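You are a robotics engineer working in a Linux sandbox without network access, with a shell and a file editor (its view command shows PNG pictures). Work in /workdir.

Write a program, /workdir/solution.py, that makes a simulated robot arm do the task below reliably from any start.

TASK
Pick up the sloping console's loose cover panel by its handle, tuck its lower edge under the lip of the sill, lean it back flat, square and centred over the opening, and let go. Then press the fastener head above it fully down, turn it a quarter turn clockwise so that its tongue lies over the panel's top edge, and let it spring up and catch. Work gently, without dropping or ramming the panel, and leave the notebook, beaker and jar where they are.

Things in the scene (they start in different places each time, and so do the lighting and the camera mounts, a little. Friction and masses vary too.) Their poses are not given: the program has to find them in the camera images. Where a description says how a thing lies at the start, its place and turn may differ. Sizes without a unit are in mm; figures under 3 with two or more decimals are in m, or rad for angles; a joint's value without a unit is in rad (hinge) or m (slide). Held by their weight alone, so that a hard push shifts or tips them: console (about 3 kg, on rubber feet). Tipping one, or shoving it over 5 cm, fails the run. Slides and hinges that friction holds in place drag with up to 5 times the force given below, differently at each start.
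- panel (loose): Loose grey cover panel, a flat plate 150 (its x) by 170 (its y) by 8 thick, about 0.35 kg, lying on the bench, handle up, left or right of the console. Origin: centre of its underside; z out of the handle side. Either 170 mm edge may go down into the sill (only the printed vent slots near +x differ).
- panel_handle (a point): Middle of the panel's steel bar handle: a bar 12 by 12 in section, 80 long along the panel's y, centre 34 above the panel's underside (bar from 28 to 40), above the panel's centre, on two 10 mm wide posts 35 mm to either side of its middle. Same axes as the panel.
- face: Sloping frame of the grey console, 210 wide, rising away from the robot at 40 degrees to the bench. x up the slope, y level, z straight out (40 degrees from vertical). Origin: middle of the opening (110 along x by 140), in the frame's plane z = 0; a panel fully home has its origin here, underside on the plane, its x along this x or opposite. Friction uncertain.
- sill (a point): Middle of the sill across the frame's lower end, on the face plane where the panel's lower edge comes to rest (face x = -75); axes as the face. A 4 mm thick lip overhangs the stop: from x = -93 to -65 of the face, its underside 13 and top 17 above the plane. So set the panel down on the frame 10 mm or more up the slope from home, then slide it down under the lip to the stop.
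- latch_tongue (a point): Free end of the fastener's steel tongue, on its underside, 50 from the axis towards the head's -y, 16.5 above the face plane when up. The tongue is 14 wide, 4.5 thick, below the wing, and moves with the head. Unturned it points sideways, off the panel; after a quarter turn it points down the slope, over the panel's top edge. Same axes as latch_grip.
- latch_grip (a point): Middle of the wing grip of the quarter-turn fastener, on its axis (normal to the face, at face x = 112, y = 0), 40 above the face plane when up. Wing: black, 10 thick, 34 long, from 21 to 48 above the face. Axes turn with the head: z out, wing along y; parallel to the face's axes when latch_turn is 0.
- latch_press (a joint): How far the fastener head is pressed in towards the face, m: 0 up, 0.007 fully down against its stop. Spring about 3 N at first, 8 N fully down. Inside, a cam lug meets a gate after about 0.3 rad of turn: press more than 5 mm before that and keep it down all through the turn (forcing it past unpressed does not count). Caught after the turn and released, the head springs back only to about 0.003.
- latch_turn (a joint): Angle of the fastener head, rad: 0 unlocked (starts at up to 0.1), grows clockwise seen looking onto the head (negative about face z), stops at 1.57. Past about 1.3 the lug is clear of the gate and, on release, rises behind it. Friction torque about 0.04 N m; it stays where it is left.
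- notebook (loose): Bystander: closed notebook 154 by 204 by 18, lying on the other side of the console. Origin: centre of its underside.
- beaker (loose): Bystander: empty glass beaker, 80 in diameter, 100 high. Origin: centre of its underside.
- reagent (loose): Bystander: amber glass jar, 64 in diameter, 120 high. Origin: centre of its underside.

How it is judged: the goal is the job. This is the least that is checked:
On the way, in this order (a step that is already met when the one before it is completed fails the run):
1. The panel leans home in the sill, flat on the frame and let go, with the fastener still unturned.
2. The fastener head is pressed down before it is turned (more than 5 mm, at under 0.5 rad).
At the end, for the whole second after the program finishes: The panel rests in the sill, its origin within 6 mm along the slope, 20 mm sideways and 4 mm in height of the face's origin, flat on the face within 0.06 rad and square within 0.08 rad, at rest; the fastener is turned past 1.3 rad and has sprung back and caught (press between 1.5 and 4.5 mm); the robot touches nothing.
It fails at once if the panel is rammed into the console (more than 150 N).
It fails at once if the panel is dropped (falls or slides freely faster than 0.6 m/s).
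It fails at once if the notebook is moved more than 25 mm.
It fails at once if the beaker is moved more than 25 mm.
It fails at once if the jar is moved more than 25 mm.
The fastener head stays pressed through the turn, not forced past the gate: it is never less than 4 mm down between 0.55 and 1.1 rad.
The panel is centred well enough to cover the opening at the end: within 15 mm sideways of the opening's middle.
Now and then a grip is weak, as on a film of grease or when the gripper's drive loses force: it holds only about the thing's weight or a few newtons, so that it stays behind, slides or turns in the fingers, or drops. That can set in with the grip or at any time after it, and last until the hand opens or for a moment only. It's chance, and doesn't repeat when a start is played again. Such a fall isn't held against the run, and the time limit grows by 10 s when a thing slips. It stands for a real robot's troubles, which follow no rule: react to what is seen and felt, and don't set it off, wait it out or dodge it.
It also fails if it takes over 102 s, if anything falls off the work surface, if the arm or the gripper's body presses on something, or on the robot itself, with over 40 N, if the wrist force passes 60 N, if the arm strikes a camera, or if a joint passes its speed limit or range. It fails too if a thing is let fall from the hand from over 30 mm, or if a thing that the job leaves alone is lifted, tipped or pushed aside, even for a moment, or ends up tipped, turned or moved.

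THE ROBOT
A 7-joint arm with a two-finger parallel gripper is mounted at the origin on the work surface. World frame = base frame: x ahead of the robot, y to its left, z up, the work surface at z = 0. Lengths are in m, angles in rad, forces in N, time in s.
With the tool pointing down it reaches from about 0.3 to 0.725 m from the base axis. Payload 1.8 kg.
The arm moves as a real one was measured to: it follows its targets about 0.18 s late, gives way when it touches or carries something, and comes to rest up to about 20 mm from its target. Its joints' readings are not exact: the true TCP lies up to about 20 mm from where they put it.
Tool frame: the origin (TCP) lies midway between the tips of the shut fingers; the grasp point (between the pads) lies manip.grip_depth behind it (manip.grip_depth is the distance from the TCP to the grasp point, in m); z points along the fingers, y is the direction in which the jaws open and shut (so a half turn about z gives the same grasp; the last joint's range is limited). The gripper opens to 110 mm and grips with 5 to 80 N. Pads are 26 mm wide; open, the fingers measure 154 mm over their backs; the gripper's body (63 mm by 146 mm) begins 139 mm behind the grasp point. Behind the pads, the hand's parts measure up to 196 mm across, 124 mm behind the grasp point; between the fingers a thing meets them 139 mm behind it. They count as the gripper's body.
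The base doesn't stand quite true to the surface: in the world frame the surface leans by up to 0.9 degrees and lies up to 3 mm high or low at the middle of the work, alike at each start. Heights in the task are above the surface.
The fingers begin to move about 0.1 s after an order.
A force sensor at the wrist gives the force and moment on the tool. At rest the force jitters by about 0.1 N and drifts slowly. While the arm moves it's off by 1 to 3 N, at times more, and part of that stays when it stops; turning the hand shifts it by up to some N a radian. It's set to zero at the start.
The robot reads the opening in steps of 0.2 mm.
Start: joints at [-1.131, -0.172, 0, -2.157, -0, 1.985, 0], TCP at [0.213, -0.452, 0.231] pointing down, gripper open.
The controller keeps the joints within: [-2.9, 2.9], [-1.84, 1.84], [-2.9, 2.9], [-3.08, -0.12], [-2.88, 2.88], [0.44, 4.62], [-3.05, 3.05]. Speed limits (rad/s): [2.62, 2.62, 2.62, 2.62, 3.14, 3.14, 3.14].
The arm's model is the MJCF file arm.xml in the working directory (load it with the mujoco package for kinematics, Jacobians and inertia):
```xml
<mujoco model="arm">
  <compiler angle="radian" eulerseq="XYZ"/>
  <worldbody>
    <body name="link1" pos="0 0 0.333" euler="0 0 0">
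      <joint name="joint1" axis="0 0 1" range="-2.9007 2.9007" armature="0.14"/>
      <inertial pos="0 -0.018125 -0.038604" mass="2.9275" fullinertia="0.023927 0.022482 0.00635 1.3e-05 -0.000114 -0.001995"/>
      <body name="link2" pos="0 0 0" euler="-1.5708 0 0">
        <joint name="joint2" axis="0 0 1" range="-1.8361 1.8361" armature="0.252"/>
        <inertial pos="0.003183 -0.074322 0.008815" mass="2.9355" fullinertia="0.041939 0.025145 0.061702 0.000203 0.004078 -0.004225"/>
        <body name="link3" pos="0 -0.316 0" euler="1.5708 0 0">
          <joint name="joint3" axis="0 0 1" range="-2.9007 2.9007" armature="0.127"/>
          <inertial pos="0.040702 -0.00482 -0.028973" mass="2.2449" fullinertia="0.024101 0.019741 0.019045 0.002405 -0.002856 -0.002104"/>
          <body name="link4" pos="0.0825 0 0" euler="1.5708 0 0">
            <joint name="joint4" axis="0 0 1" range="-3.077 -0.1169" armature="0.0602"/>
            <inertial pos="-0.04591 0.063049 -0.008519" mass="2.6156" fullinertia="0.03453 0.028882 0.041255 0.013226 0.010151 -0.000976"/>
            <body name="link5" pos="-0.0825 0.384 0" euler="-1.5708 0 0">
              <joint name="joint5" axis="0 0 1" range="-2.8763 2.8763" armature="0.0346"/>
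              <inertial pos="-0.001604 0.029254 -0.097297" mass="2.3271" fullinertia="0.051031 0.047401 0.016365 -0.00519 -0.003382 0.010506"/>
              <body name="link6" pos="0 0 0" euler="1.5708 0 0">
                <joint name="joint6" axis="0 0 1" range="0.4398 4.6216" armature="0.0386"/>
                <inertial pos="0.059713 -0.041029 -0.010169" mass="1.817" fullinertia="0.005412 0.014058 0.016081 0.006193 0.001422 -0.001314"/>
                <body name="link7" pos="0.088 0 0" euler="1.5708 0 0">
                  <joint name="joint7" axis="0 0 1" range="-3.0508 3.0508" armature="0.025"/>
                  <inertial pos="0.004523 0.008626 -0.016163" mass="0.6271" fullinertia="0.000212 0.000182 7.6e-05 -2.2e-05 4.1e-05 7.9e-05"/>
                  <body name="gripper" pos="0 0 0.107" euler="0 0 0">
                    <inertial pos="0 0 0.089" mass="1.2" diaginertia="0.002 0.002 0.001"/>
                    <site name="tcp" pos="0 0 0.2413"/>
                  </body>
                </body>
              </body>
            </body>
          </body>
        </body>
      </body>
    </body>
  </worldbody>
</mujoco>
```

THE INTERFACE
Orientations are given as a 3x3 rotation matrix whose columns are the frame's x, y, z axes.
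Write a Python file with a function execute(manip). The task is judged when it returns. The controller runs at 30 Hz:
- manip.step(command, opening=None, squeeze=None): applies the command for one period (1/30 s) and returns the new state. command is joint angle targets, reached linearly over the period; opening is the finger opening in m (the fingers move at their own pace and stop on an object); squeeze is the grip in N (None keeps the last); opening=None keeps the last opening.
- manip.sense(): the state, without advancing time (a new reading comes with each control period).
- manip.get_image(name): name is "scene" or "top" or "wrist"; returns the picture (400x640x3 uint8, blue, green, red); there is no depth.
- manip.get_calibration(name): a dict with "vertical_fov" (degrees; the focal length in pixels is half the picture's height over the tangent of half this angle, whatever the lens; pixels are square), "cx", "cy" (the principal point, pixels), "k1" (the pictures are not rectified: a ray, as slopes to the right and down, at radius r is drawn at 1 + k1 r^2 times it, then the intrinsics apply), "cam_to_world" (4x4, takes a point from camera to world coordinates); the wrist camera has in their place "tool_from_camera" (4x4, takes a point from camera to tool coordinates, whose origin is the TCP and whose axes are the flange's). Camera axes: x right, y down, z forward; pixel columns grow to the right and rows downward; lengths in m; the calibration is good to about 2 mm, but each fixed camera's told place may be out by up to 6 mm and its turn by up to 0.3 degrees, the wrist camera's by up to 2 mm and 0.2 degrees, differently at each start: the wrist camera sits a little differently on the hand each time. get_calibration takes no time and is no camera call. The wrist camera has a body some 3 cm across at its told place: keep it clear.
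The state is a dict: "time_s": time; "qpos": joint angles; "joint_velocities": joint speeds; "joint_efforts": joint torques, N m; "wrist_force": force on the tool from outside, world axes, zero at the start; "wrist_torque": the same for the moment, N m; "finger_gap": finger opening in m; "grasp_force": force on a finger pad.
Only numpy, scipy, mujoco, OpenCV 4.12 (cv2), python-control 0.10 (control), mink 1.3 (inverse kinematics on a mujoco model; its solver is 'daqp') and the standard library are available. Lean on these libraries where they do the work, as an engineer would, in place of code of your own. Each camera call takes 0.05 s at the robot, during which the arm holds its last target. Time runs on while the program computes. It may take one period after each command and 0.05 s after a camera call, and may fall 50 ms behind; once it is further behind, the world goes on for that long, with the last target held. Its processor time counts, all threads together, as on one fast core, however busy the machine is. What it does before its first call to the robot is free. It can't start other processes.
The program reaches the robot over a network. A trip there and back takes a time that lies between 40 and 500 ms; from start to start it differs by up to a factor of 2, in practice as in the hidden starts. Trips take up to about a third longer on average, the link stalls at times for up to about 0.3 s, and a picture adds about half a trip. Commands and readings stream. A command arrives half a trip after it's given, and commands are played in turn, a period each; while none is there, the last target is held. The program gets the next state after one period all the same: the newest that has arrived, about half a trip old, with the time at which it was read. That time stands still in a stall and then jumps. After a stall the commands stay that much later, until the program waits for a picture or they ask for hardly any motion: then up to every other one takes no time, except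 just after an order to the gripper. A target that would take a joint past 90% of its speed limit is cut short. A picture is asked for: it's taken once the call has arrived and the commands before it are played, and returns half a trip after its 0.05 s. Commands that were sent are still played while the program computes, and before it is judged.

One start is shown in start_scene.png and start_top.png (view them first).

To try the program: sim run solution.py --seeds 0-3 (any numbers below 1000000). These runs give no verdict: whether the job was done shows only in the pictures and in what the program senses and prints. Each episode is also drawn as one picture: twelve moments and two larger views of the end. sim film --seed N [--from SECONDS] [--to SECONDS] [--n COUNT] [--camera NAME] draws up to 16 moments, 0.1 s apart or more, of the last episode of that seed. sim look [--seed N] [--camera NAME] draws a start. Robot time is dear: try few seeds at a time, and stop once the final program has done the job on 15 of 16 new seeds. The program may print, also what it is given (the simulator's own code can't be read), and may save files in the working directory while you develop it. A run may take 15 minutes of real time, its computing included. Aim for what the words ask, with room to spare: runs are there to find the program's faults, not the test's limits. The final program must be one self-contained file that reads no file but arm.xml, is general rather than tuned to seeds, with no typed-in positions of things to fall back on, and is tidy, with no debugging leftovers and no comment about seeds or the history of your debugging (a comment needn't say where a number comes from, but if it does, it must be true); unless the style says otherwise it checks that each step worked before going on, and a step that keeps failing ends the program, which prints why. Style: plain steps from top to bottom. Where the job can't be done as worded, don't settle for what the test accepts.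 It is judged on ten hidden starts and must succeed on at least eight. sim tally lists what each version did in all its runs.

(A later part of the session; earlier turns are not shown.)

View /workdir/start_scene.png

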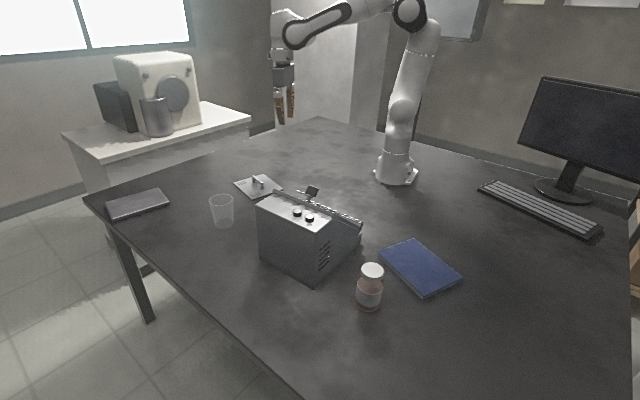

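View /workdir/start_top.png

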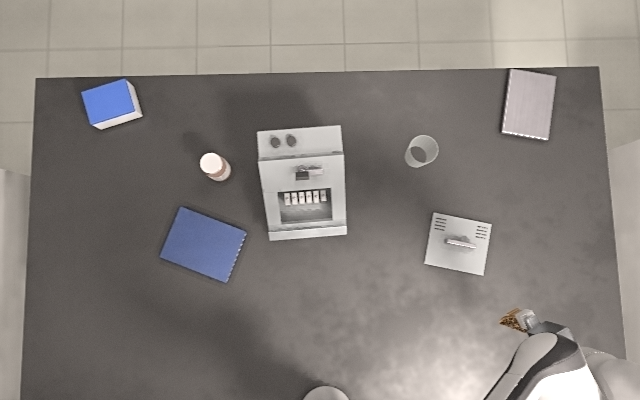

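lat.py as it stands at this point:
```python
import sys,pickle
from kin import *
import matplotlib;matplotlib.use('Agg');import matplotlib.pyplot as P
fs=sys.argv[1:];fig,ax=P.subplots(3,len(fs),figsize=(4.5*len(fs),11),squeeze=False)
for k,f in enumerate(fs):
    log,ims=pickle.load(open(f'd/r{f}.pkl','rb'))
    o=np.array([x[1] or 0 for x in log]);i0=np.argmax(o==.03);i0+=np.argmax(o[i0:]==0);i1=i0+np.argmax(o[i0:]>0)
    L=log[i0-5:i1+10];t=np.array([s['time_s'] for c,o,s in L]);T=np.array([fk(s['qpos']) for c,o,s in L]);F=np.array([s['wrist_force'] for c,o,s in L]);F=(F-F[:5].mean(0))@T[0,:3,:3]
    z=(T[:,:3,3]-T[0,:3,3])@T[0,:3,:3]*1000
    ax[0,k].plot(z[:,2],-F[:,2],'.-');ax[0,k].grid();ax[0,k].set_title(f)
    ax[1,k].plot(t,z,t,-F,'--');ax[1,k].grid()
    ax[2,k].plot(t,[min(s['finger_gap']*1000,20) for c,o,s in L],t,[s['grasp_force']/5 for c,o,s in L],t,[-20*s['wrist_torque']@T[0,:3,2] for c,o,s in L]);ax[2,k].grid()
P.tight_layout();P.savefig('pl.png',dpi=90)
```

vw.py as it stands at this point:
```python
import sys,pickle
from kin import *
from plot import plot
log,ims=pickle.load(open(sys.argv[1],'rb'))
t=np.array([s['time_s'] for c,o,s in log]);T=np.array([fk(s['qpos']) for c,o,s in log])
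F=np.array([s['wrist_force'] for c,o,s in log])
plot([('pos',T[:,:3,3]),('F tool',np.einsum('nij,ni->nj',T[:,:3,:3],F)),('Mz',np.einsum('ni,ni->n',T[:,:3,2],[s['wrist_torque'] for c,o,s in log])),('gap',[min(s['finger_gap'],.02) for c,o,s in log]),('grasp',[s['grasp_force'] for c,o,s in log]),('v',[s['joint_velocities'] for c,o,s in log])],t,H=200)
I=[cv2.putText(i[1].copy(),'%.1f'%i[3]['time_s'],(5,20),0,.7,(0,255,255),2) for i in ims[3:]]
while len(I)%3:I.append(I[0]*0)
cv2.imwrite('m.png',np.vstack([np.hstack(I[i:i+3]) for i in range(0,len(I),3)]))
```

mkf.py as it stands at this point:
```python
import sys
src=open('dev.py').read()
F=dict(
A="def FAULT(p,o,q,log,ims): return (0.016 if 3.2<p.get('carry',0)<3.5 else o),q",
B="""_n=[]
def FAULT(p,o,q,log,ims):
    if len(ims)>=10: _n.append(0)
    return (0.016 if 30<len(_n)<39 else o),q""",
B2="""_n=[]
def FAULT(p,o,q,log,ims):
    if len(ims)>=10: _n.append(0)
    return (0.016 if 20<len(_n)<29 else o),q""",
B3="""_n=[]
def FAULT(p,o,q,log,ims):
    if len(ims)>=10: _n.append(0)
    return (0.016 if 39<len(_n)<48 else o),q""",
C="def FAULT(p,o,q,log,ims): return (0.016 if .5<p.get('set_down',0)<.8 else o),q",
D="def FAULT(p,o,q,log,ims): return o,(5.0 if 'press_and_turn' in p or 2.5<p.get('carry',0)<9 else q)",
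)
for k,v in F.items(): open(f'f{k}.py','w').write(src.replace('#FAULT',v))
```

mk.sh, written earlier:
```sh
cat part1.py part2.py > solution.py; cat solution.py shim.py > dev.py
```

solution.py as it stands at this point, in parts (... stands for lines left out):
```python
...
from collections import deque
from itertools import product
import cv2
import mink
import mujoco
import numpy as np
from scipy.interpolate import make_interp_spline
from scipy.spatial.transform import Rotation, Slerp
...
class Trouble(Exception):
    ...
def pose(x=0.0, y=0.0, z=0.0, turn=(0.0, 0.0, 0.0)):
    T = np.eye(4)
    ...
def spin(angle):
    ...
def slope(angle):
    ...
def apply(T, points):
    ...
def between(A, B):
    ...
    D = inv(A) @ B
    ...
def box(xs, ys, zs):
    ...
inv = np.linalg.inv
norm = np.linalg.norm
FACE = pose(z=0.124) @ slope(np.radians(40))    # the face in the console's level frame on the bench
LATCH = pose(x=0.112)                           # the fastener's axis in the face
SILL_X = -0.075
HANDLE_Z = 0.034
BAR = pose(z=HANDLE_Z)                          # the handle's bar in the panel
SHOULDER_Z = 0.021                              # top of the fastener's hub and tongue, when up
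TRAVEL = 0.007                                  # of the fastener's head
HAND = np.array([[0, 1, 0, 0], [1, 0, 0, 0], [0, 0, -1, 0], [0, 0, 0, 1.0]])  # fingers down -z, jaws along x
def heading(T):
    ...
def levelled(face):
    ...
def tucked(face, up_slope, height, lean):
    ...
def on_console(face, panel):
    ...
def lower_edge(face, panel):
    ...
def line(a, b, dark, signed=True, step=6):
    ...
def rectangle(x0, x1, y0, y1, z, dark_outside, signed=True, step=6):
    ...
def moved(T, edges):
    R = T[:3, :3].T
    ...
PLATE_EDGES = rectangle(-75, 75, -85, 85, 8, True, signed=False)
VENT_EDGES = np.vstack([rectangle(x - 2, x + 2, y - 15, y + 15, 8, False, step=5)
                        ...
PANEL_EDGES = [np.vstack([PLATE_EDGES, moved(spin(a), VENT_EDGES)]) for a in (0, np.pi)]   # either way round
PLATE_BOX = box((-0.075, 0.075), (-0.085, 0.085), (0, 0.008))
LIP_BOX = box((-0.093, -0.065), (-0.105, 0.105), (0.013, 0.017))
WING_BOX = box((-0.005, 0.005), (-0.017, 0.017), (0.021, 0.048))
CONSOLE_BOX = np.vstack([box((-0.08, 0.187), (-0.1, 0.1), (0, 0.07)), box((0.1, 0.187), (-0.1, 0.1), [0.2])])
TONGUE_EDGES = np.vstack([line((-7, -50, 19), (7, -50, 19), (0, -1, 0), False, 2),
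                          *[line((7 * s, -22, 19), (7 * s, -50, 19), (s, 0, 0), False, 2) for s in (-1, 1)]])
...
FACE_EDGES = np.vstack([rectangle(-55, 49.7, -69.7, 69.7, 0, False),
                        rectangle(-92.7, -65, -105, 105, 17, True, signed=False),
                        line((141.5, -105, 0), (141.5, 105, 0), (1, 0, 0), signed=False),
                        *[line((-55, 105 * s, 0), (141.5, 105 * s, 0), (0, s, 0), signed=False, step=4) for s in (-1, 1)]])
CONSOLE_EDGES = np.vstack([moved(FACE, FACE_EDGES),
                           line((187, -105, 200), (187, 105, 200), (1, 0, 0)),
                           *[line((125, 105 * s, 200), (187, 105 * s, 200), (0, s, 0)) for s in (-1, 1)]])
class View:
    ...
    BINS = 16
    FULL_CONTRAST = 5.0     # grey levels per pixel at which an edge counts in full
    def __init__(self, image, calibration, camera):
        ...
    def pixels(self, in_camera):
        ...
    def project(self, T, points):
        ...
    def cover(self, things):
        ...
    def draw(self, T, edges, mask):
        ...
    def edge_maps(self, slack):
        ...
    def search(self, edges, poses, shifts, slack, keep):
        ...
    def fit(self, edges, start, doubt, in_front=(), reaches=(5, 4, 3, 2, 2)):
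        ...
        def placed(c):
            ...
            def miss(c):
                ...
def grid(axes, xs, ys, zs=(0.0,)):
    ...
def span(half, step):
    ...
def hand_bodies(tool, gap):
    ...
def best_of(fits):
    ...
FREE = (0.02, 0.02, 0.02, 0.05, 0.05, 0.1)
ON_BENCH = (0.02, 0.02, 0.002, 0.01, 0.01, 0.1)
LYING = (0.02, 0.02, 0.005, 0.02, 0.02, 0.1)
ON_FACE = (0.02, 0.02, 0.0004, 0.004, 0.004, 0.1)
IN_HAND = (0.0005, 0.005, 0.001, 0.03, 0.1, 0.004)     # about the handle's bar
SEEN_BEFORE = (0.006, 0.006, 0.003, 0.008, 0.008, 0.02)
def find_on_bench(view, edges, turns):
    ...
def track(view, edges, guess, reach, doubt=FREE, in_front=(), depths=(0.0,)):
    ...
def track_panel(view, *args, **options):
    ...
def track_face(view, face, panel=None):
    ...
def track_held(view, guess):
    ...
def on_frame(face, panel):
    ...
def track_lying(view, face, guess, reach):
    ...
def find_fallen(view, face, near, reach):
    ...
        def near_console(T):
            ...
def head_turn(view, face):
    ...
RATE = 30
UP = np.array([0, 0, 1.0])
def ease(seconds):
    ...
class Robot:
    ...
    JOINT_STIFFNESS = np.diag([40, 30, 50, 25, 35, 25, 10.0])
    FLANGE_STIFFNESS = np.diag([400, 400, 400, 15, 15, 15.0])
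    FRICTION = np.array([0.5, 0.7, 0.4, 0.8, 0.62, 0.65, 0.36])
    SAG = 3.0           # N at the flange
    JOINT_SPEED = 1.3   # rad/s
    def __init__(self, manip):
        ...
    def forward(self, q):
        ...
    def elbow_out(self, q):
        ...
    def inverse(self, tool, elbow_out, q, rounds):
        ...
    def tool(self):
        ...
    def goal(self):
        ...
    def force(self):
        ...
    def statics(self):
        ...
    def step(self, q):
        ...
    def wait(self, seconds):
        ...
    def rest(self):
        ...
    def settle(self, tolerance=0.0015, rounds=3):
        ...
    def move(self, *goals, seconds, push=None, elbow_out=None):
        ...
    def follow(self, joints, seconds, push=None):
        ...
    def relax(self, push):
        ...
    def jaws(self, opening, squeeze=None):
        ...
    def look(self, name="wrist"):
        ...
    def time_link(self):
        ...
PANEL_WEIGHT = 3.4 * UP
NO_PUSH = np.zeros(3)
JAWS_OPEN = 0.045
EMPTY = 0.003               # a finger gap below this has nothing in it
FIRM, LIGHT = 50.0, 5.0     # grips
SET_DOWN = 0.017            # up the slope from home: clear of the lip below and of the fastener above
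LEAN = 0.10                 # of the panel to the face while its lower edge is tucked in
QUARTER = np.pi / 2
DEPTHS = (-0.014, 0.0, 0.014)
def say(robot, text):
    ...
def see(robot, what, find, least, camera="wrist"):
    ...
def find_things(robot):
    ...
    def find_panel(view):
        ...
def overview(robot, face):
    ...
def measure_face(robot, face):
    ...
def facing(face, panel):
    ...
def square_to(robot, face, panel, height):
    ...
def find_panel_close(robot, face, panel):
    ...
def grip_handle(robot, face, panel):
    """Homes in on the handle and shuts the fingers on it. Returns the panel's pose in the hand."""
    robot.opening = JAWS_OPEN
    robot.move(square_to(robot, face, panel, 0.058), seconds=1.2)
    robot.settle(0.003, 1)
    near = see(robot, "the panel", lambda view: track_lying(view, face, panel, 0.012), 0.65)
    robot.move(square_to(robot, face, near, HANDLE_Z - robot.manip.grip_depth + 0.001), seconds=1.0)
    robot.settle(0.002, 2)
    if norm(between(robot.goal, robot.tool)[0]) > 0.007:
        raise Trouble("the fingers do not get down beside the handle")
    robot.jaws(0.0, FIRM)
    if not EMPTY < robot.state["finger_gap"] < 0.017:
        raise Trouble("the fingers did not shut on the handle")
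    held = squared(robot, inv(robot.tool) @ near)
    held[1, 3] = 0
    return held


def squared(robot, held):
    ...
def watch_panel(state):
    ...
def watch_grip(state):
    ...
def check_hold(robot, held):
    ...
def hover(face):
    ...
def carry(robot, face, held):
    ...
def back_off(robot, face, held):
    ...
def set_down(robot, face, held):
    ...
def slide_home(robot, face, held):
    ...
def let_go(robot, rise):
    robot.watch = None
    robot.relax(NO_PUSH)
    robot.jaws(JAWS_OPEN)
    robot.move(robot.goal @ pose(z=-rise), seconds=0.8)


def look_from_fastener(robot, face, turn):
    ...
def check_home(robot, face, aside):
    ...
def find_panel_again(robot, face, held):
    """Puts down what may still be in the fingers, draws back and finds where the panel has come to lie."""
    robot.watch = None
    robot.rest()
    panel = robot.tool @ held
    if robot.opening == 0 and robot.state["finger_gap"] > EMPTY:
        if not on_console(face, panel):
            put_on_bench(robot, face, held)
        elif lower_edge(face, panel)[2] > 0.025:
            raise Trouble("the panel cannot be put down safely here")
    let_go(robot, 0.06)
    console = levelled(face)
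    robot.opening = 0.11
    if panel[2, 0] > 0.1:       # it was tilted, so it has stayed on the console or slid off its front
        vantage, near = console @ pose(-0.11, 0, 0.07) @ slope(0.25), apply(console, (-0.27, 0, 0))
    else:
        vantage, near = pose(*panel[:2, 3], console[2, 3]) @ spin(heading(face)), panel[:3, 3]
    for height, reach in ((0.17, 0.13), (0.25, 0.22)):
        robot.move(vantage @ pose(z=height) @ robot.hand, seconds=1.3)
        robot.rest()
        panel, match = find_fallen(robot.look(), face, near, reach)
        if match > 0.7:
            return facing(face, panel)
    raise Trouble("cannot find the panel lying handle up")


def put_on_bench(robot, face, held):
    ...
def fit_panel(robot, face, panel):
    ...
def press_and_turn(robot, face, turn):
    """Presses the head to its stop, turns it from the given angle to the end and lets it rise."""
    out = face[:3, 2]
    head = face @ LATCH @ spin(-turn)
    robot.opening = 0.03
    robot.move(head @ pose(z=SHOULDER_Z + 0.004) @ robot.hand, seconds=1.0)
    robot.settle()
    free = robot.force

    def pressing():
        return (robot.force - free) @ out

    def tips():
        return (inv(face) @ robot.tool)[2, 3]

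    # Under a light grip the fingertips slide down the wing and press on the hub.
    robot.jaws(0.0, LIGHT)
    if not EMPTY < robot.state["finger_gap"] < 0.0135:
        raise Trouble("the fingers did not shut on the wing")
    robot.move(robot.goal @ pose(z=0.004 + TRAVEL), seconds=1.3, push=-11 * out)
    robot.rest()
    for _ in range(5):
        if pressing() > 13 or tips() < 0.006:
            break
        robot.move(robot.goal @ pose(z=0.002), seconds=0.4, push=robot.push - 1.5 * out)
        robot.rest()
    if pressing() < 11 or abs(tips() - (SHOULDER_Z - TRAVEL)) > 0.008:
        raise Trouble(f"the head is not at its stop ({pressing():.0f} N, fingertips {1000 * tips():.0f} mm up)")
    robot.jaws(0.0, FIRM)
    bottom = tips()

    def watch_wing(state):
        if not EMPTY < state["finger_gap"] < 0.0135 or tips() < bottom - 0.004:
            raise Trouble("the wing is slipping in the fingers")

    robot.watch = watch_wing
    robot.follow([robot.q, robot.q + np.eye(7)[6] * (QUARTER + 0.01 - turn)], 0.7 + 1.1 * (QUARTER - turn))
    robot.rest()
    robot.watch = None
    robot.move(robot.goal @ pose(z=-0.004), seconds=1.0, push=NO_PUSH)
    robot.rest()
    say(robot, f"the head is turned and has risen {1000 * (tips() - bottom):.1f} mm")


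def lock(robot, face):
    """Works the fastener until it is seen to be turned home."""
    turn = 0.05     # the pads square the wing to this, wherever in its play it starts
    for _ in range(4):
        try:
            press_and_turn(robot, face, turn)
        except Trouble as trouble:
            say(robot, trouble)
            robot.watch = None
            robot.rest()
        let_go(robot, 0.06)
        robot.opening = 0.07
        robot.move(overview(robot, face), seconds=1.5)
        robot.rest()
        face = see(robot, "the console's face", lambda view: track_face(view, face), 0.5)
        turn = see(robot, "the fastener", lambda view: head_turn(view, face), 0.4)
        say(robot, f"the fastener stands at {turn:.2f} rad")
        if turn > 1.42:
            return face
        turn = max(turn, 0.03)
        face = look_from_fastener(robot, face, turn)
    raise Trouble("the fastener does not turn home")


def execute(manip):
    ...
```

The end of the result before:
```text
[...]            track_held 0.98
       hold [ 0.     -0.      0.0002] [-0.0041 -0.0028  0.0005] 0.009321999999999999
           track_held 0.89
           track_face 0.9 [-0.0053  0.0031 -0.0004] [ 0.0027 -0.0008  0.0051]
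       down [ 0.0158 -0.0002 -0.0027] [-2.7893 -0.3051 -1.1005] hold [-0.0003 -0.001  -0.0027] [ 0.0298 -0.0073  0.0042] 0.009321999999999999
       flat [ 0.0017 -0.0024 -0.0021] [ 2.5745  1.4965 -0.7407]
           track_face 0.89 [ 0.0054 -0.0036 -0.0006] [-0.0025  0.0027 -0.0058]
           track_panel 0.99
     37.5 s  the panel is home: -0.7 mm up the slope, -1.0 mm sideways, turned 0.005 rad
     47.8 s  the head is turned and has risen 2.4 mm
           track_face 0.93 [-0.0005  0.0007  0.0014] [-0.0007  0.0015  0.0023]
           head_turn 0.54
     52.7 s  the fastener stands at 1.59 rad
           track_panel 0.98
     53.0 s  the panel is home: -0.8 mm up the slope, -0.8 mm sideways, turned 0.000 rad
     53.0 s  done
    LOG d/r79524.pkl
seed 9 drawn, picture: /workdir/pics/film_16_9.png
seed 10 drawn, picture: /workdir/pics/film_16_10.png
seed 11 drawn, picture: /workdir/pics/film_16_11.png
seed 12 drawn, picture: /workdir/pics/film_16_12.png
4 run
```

```bash
cd /workdir; python3 lat.py 96333 43672 57631 79524; cp pl.png z.png; python3 vw.py d/r96333.pkl
```

View /workdir/z.png

View /workdir/pl.png

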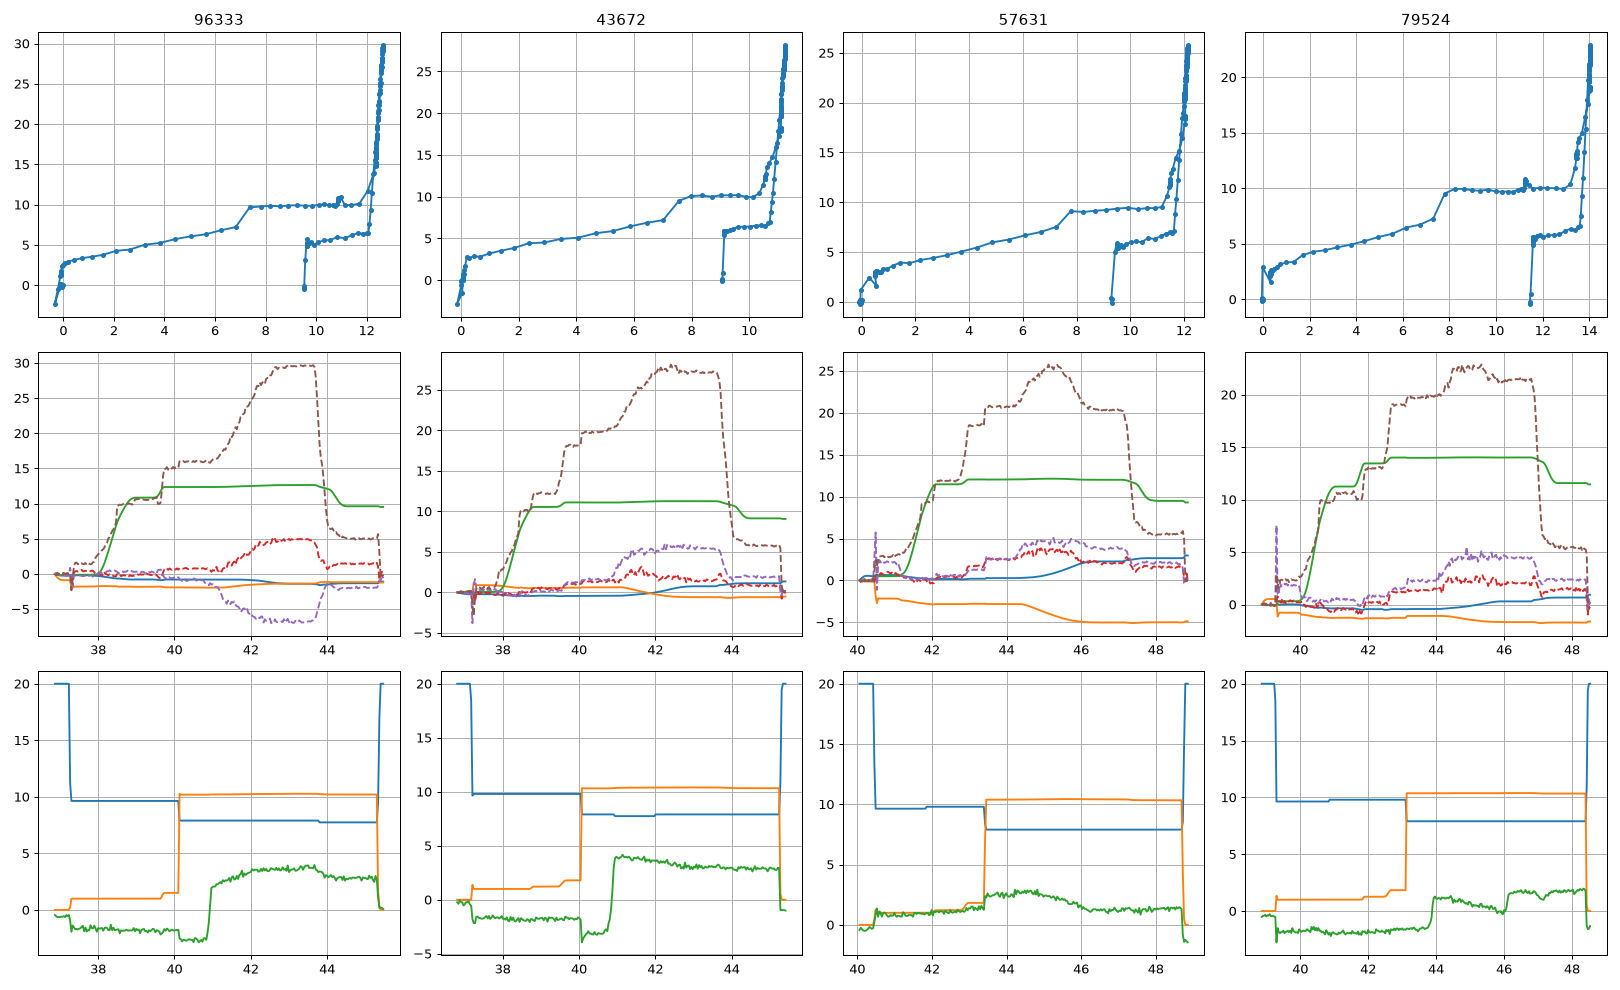

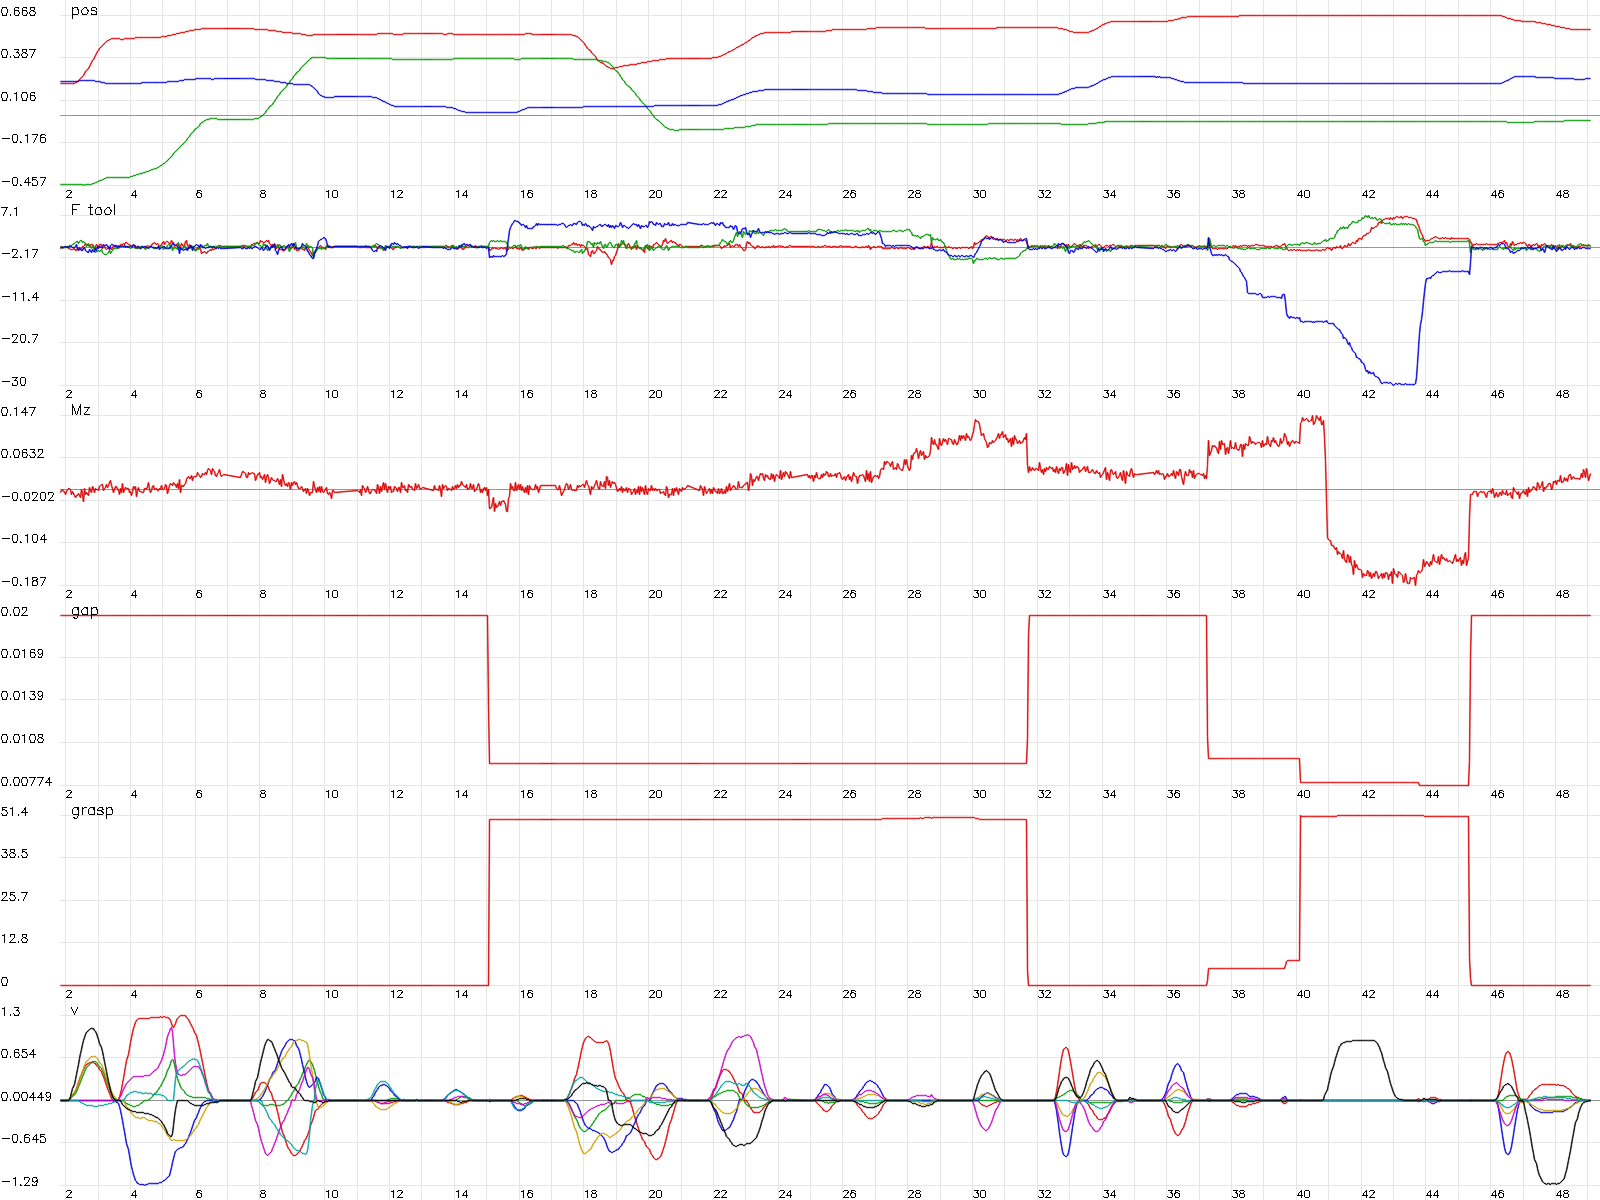

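```bash
cd /workdir; python3 - <<'E'
def rep(a,b):
    global s
    assert a in s,a
    s=s.replace(a,b)
s=open('part2.py').read()
rep('''    robot.follow([robot.q, robot.q + np.eye(7)[6] * (QUARTER + 0.01 - turn)], 0.7 + 1.1 * (QUARTER - turn))
''','''    # The joints' friction helps to hold the head down, so the push can ease while it turns.
    angle = QUARTER + 0.01 - turn
    robot.follow([robot.q, robot.q + np.eye(7)[6] * angle], 0.7 + 1.1 * angle, push=robot.push + 4 * out)
''')
rep("    robot.move(robot.goal @ pose(z=-0.004), seconds=1.0, push=NO_PUSH)","    robot.move(robot.tool @ pose(z=-0.005), seconds=1.0, push=NO_PUSH)")
rep("if pressing() > 13 or","if pressing() > 12 or")
rep("goal @ pose(z=0.002), seconds=0.4, push=robot.push - 1.5 * out","goal @ pose(z=0.002), seconds=0.4, push=robot.push - 1.0 * out")
rep('''    robot.watch = None
    robot.rest()
    panel = robot.tool @ held
    if robot.opening == 0 and robot.state["finger_gap"] > EMPTY:''','''    carrying, robot.watch = robot.watch is not None, None
    robot.rest()
    panel = robot.tool @ held
    if carrying and robot.state["finger_gap"] > EMPTY:''')
rep("    let_go(robot, 0.06)\n    console","    let_go(robot, 0.035)\n    console")
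rep("if match > 0.7:","if match > 0.75:")
rep("track_lying(view, face, panel, 0.012)","track_lying(view, face, panel, 0.018)")
open('part2.py','w').write(s)
s=open('mkf.py').read()
rep("D=","""E=\"\"\"_th=track_held;_c=[]
def track_held(v,g):
    T,m=_th(v,g);_c.append(0)
    return (T@pose(y=.013) if len(_c)==3 else T),m
_n=[]
def FAULT(p,o,q,log,ims):
    if 'press_and_turn' in p and q==50 and o==0: _n.append(0)
    return (0.018 if 48<len(_n)<58 else o),q\"\"\",
F=\"\"\"def FAULT(p,o,q,log,ims): return o,(5.0 if 'carry' in p and ('set_down' in p or len(ims)>=10) else q)\"\"\",
D=""")
open('mkf.py','w').write(s)
E
sh mk.sh; python3 mkf.py; sim run fE.py --seeds 13 > a.txt; sim run fB3.py --seeds 14 > b.txt; sim run fF.py --seeds 15 > c.txt; cat a.txt b.txt c.txt | grep -v "find_on\|track_panel"
```

```text
seed 13: ran (85.12 s, 3.16 s of it while the program computed)
  peaks (forces smoothed over 0.04 s; joint_speed as a share of its limit): {'wrist_N': 21.57, 'joint_speed': 0.5}
  printed:
     16.6 s  holding the panel
           track_held 1.0
       hold [ 0.0006  0.001  -0.0002] [ 0.0107 -0.0115 -0.0003] 0.009321999999999999
           track_held 1.0
       hold [ 0.0003 -0.0001 -0.0001] [0.0021 0.0052 0.0006] 0.009321999999999999
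           track_held 0.94
           track_face 0.74 [-0.0032  0.002   0.0063] [ 0.0019 -0.0071  0.0024]
       down [ 0.0162 -0.0004 -0.0077] [-2.9598 -0.7036 -0.869 ] hold [-0.0001  0.0131 -0.0004] [-0.003   0.0044  0.0006] 0.009321999999999999
       flat [-0.0009 -0.0088 -0.0042] [ 1.8788  0.6176 -4.0171]
           track_face 0.79 [ 0.0034 -0.0031 -0.0042] [ 0.0084  0.0202 -0.0004]
     37.6 s  the panel is not home: -0.2 mm up the slope, -20.4 mm sideways, turned -0.003 rad
           find_fallen 1.01
       again [ 0.0045 -0.025   0.1278] [ 0.0041 -0.7258 -0.0136]
     47.1 s  holding the panel
       flat [-0.0053  0.0009 -0.0003] [ 0.7341 -2.3394  9.7039]
           track_face 0.94 [ 0.0005 -0.0004  0.    ] [-0.0106  0.0138 -0.0009]
     56.6 s  the panel is home: -0.6 mm up the slope, -1.6 mm sideways, turned -0.001 rad
     63.1 s  the wing is slipping in the fingers
           track_face 0.98 [ 0.0003  0.0012 -0.0012] [-0.0042 -0.0078  0.0005]
           head_turn 0.71
     68.0 s  the fastener stands at 0.76 rad
           track_face 0.96 [ 0.0001 -0.0014 -0.0022] [-0.0078 -0.0087 -0.0015]
     78.5 s  the head is turned and has risen 4.3 mm
           track_face 0.98 [-0.0006  0.0018  0.0019] [0.0064 0.0001 0.002 ]
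           head_turn 0.77
     83.4 s  the fastener stands at 1.58 rad
     83.6 s  the panel is home: -0.8 mm up the slope, -1.8 mm sideways, turned -0.002 rad
     83.6 s  done
    LOG d/r38625.pkl
seed 13 drawn, picture: /workdir/pics/film_17_13.png
1 run
seed 14: ran (31.65 s, 3.44 s of it while the program computed)
  peaks (forces smoothed over 0.04 s; joint_speed as a share of its limit): {'wrist_N': 4.96, 'joint_speed': 0.5}
  printed:
     14.5 s  holding the panel
           track_held 1.0
       hold [-0.0002  0.0016  0.0002] [-0.0025 -0.0005  0.0014] 0.009321999999999999
           track_held 1.0
       hold [0.     0.0001 0.0002] [ 0.0016 -0.0008 -0.0003] 0.009321999999999999
     21.8 s  the panel has slipped out of the fingers
           find_fallen 0.74
           find_fallen 0.67
     29.2 s  giving up: cannot find the panel lying handle up
    LOG d/r42579.pkl
seed 14 drawn, picture: /workdir/pics/film_18_14.png
1 run
seed 15: ran (54.51 s, 2.06 s of it while the program computed)
  peaks (forces smoothed over 0.04 s; joint_speed as a share of its limit): {'wrist_N': 14.02, 'joint_speed': 0.49}
  printed:
     16.4 s  holding the panel
           track_held 0.99
       hold [-0.0007  0.0006  0.0004] [0.0048 0.0267 0.0008] 0.009321999999999999
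           track_held 1.0
       hold [-0.0005 -0.     -0.0001] [ 0.003  -0.01    0.0001] 0.009321999999999999
           track_held 0.92
           track_face 0.86 [-0.0033  0.0025  0.0022] [ 0.0036 -0.0031  0.0026]
       down [ 0.0166 -0.0019 -0.0115] [-4.0834 -3.9425 11.1479] hold [-0.0005 -0.0003 -0.0056] [-0.0085  0.1347  0.0008] 0.01185
       flat [ 0.0006 -0.002  -0.0021] [ 2.3382  0.3587 -1.4365]
           track_face 0.9 [ 0.0032 -0.0036 -0.0045] [ 0.0019 -0.0075 -0.0078]
     38.1 s  the panel is home: 0.5 mm up the slope, -0.1 mm sideways, turned 0.008 rad
     48.1 s  the head is turned and has risen 4.2 mm
           track_face 0.94 [-0.0002  0.0011  0.002 ] [-0.0018  0.0053  0.0051]
           head_turn 0.82
     52.8 s  the fastener stands at 1.47 rad
     53.1 s  the panel is home: -0.4 mm up the slope, -0.0 mm sideways, turned -0.003 rad
     53.1 s  done
    LOG d/r92723.pkl
seed 15 drawn, picture: /workdir/pics/film_19_15.png
1 run
```

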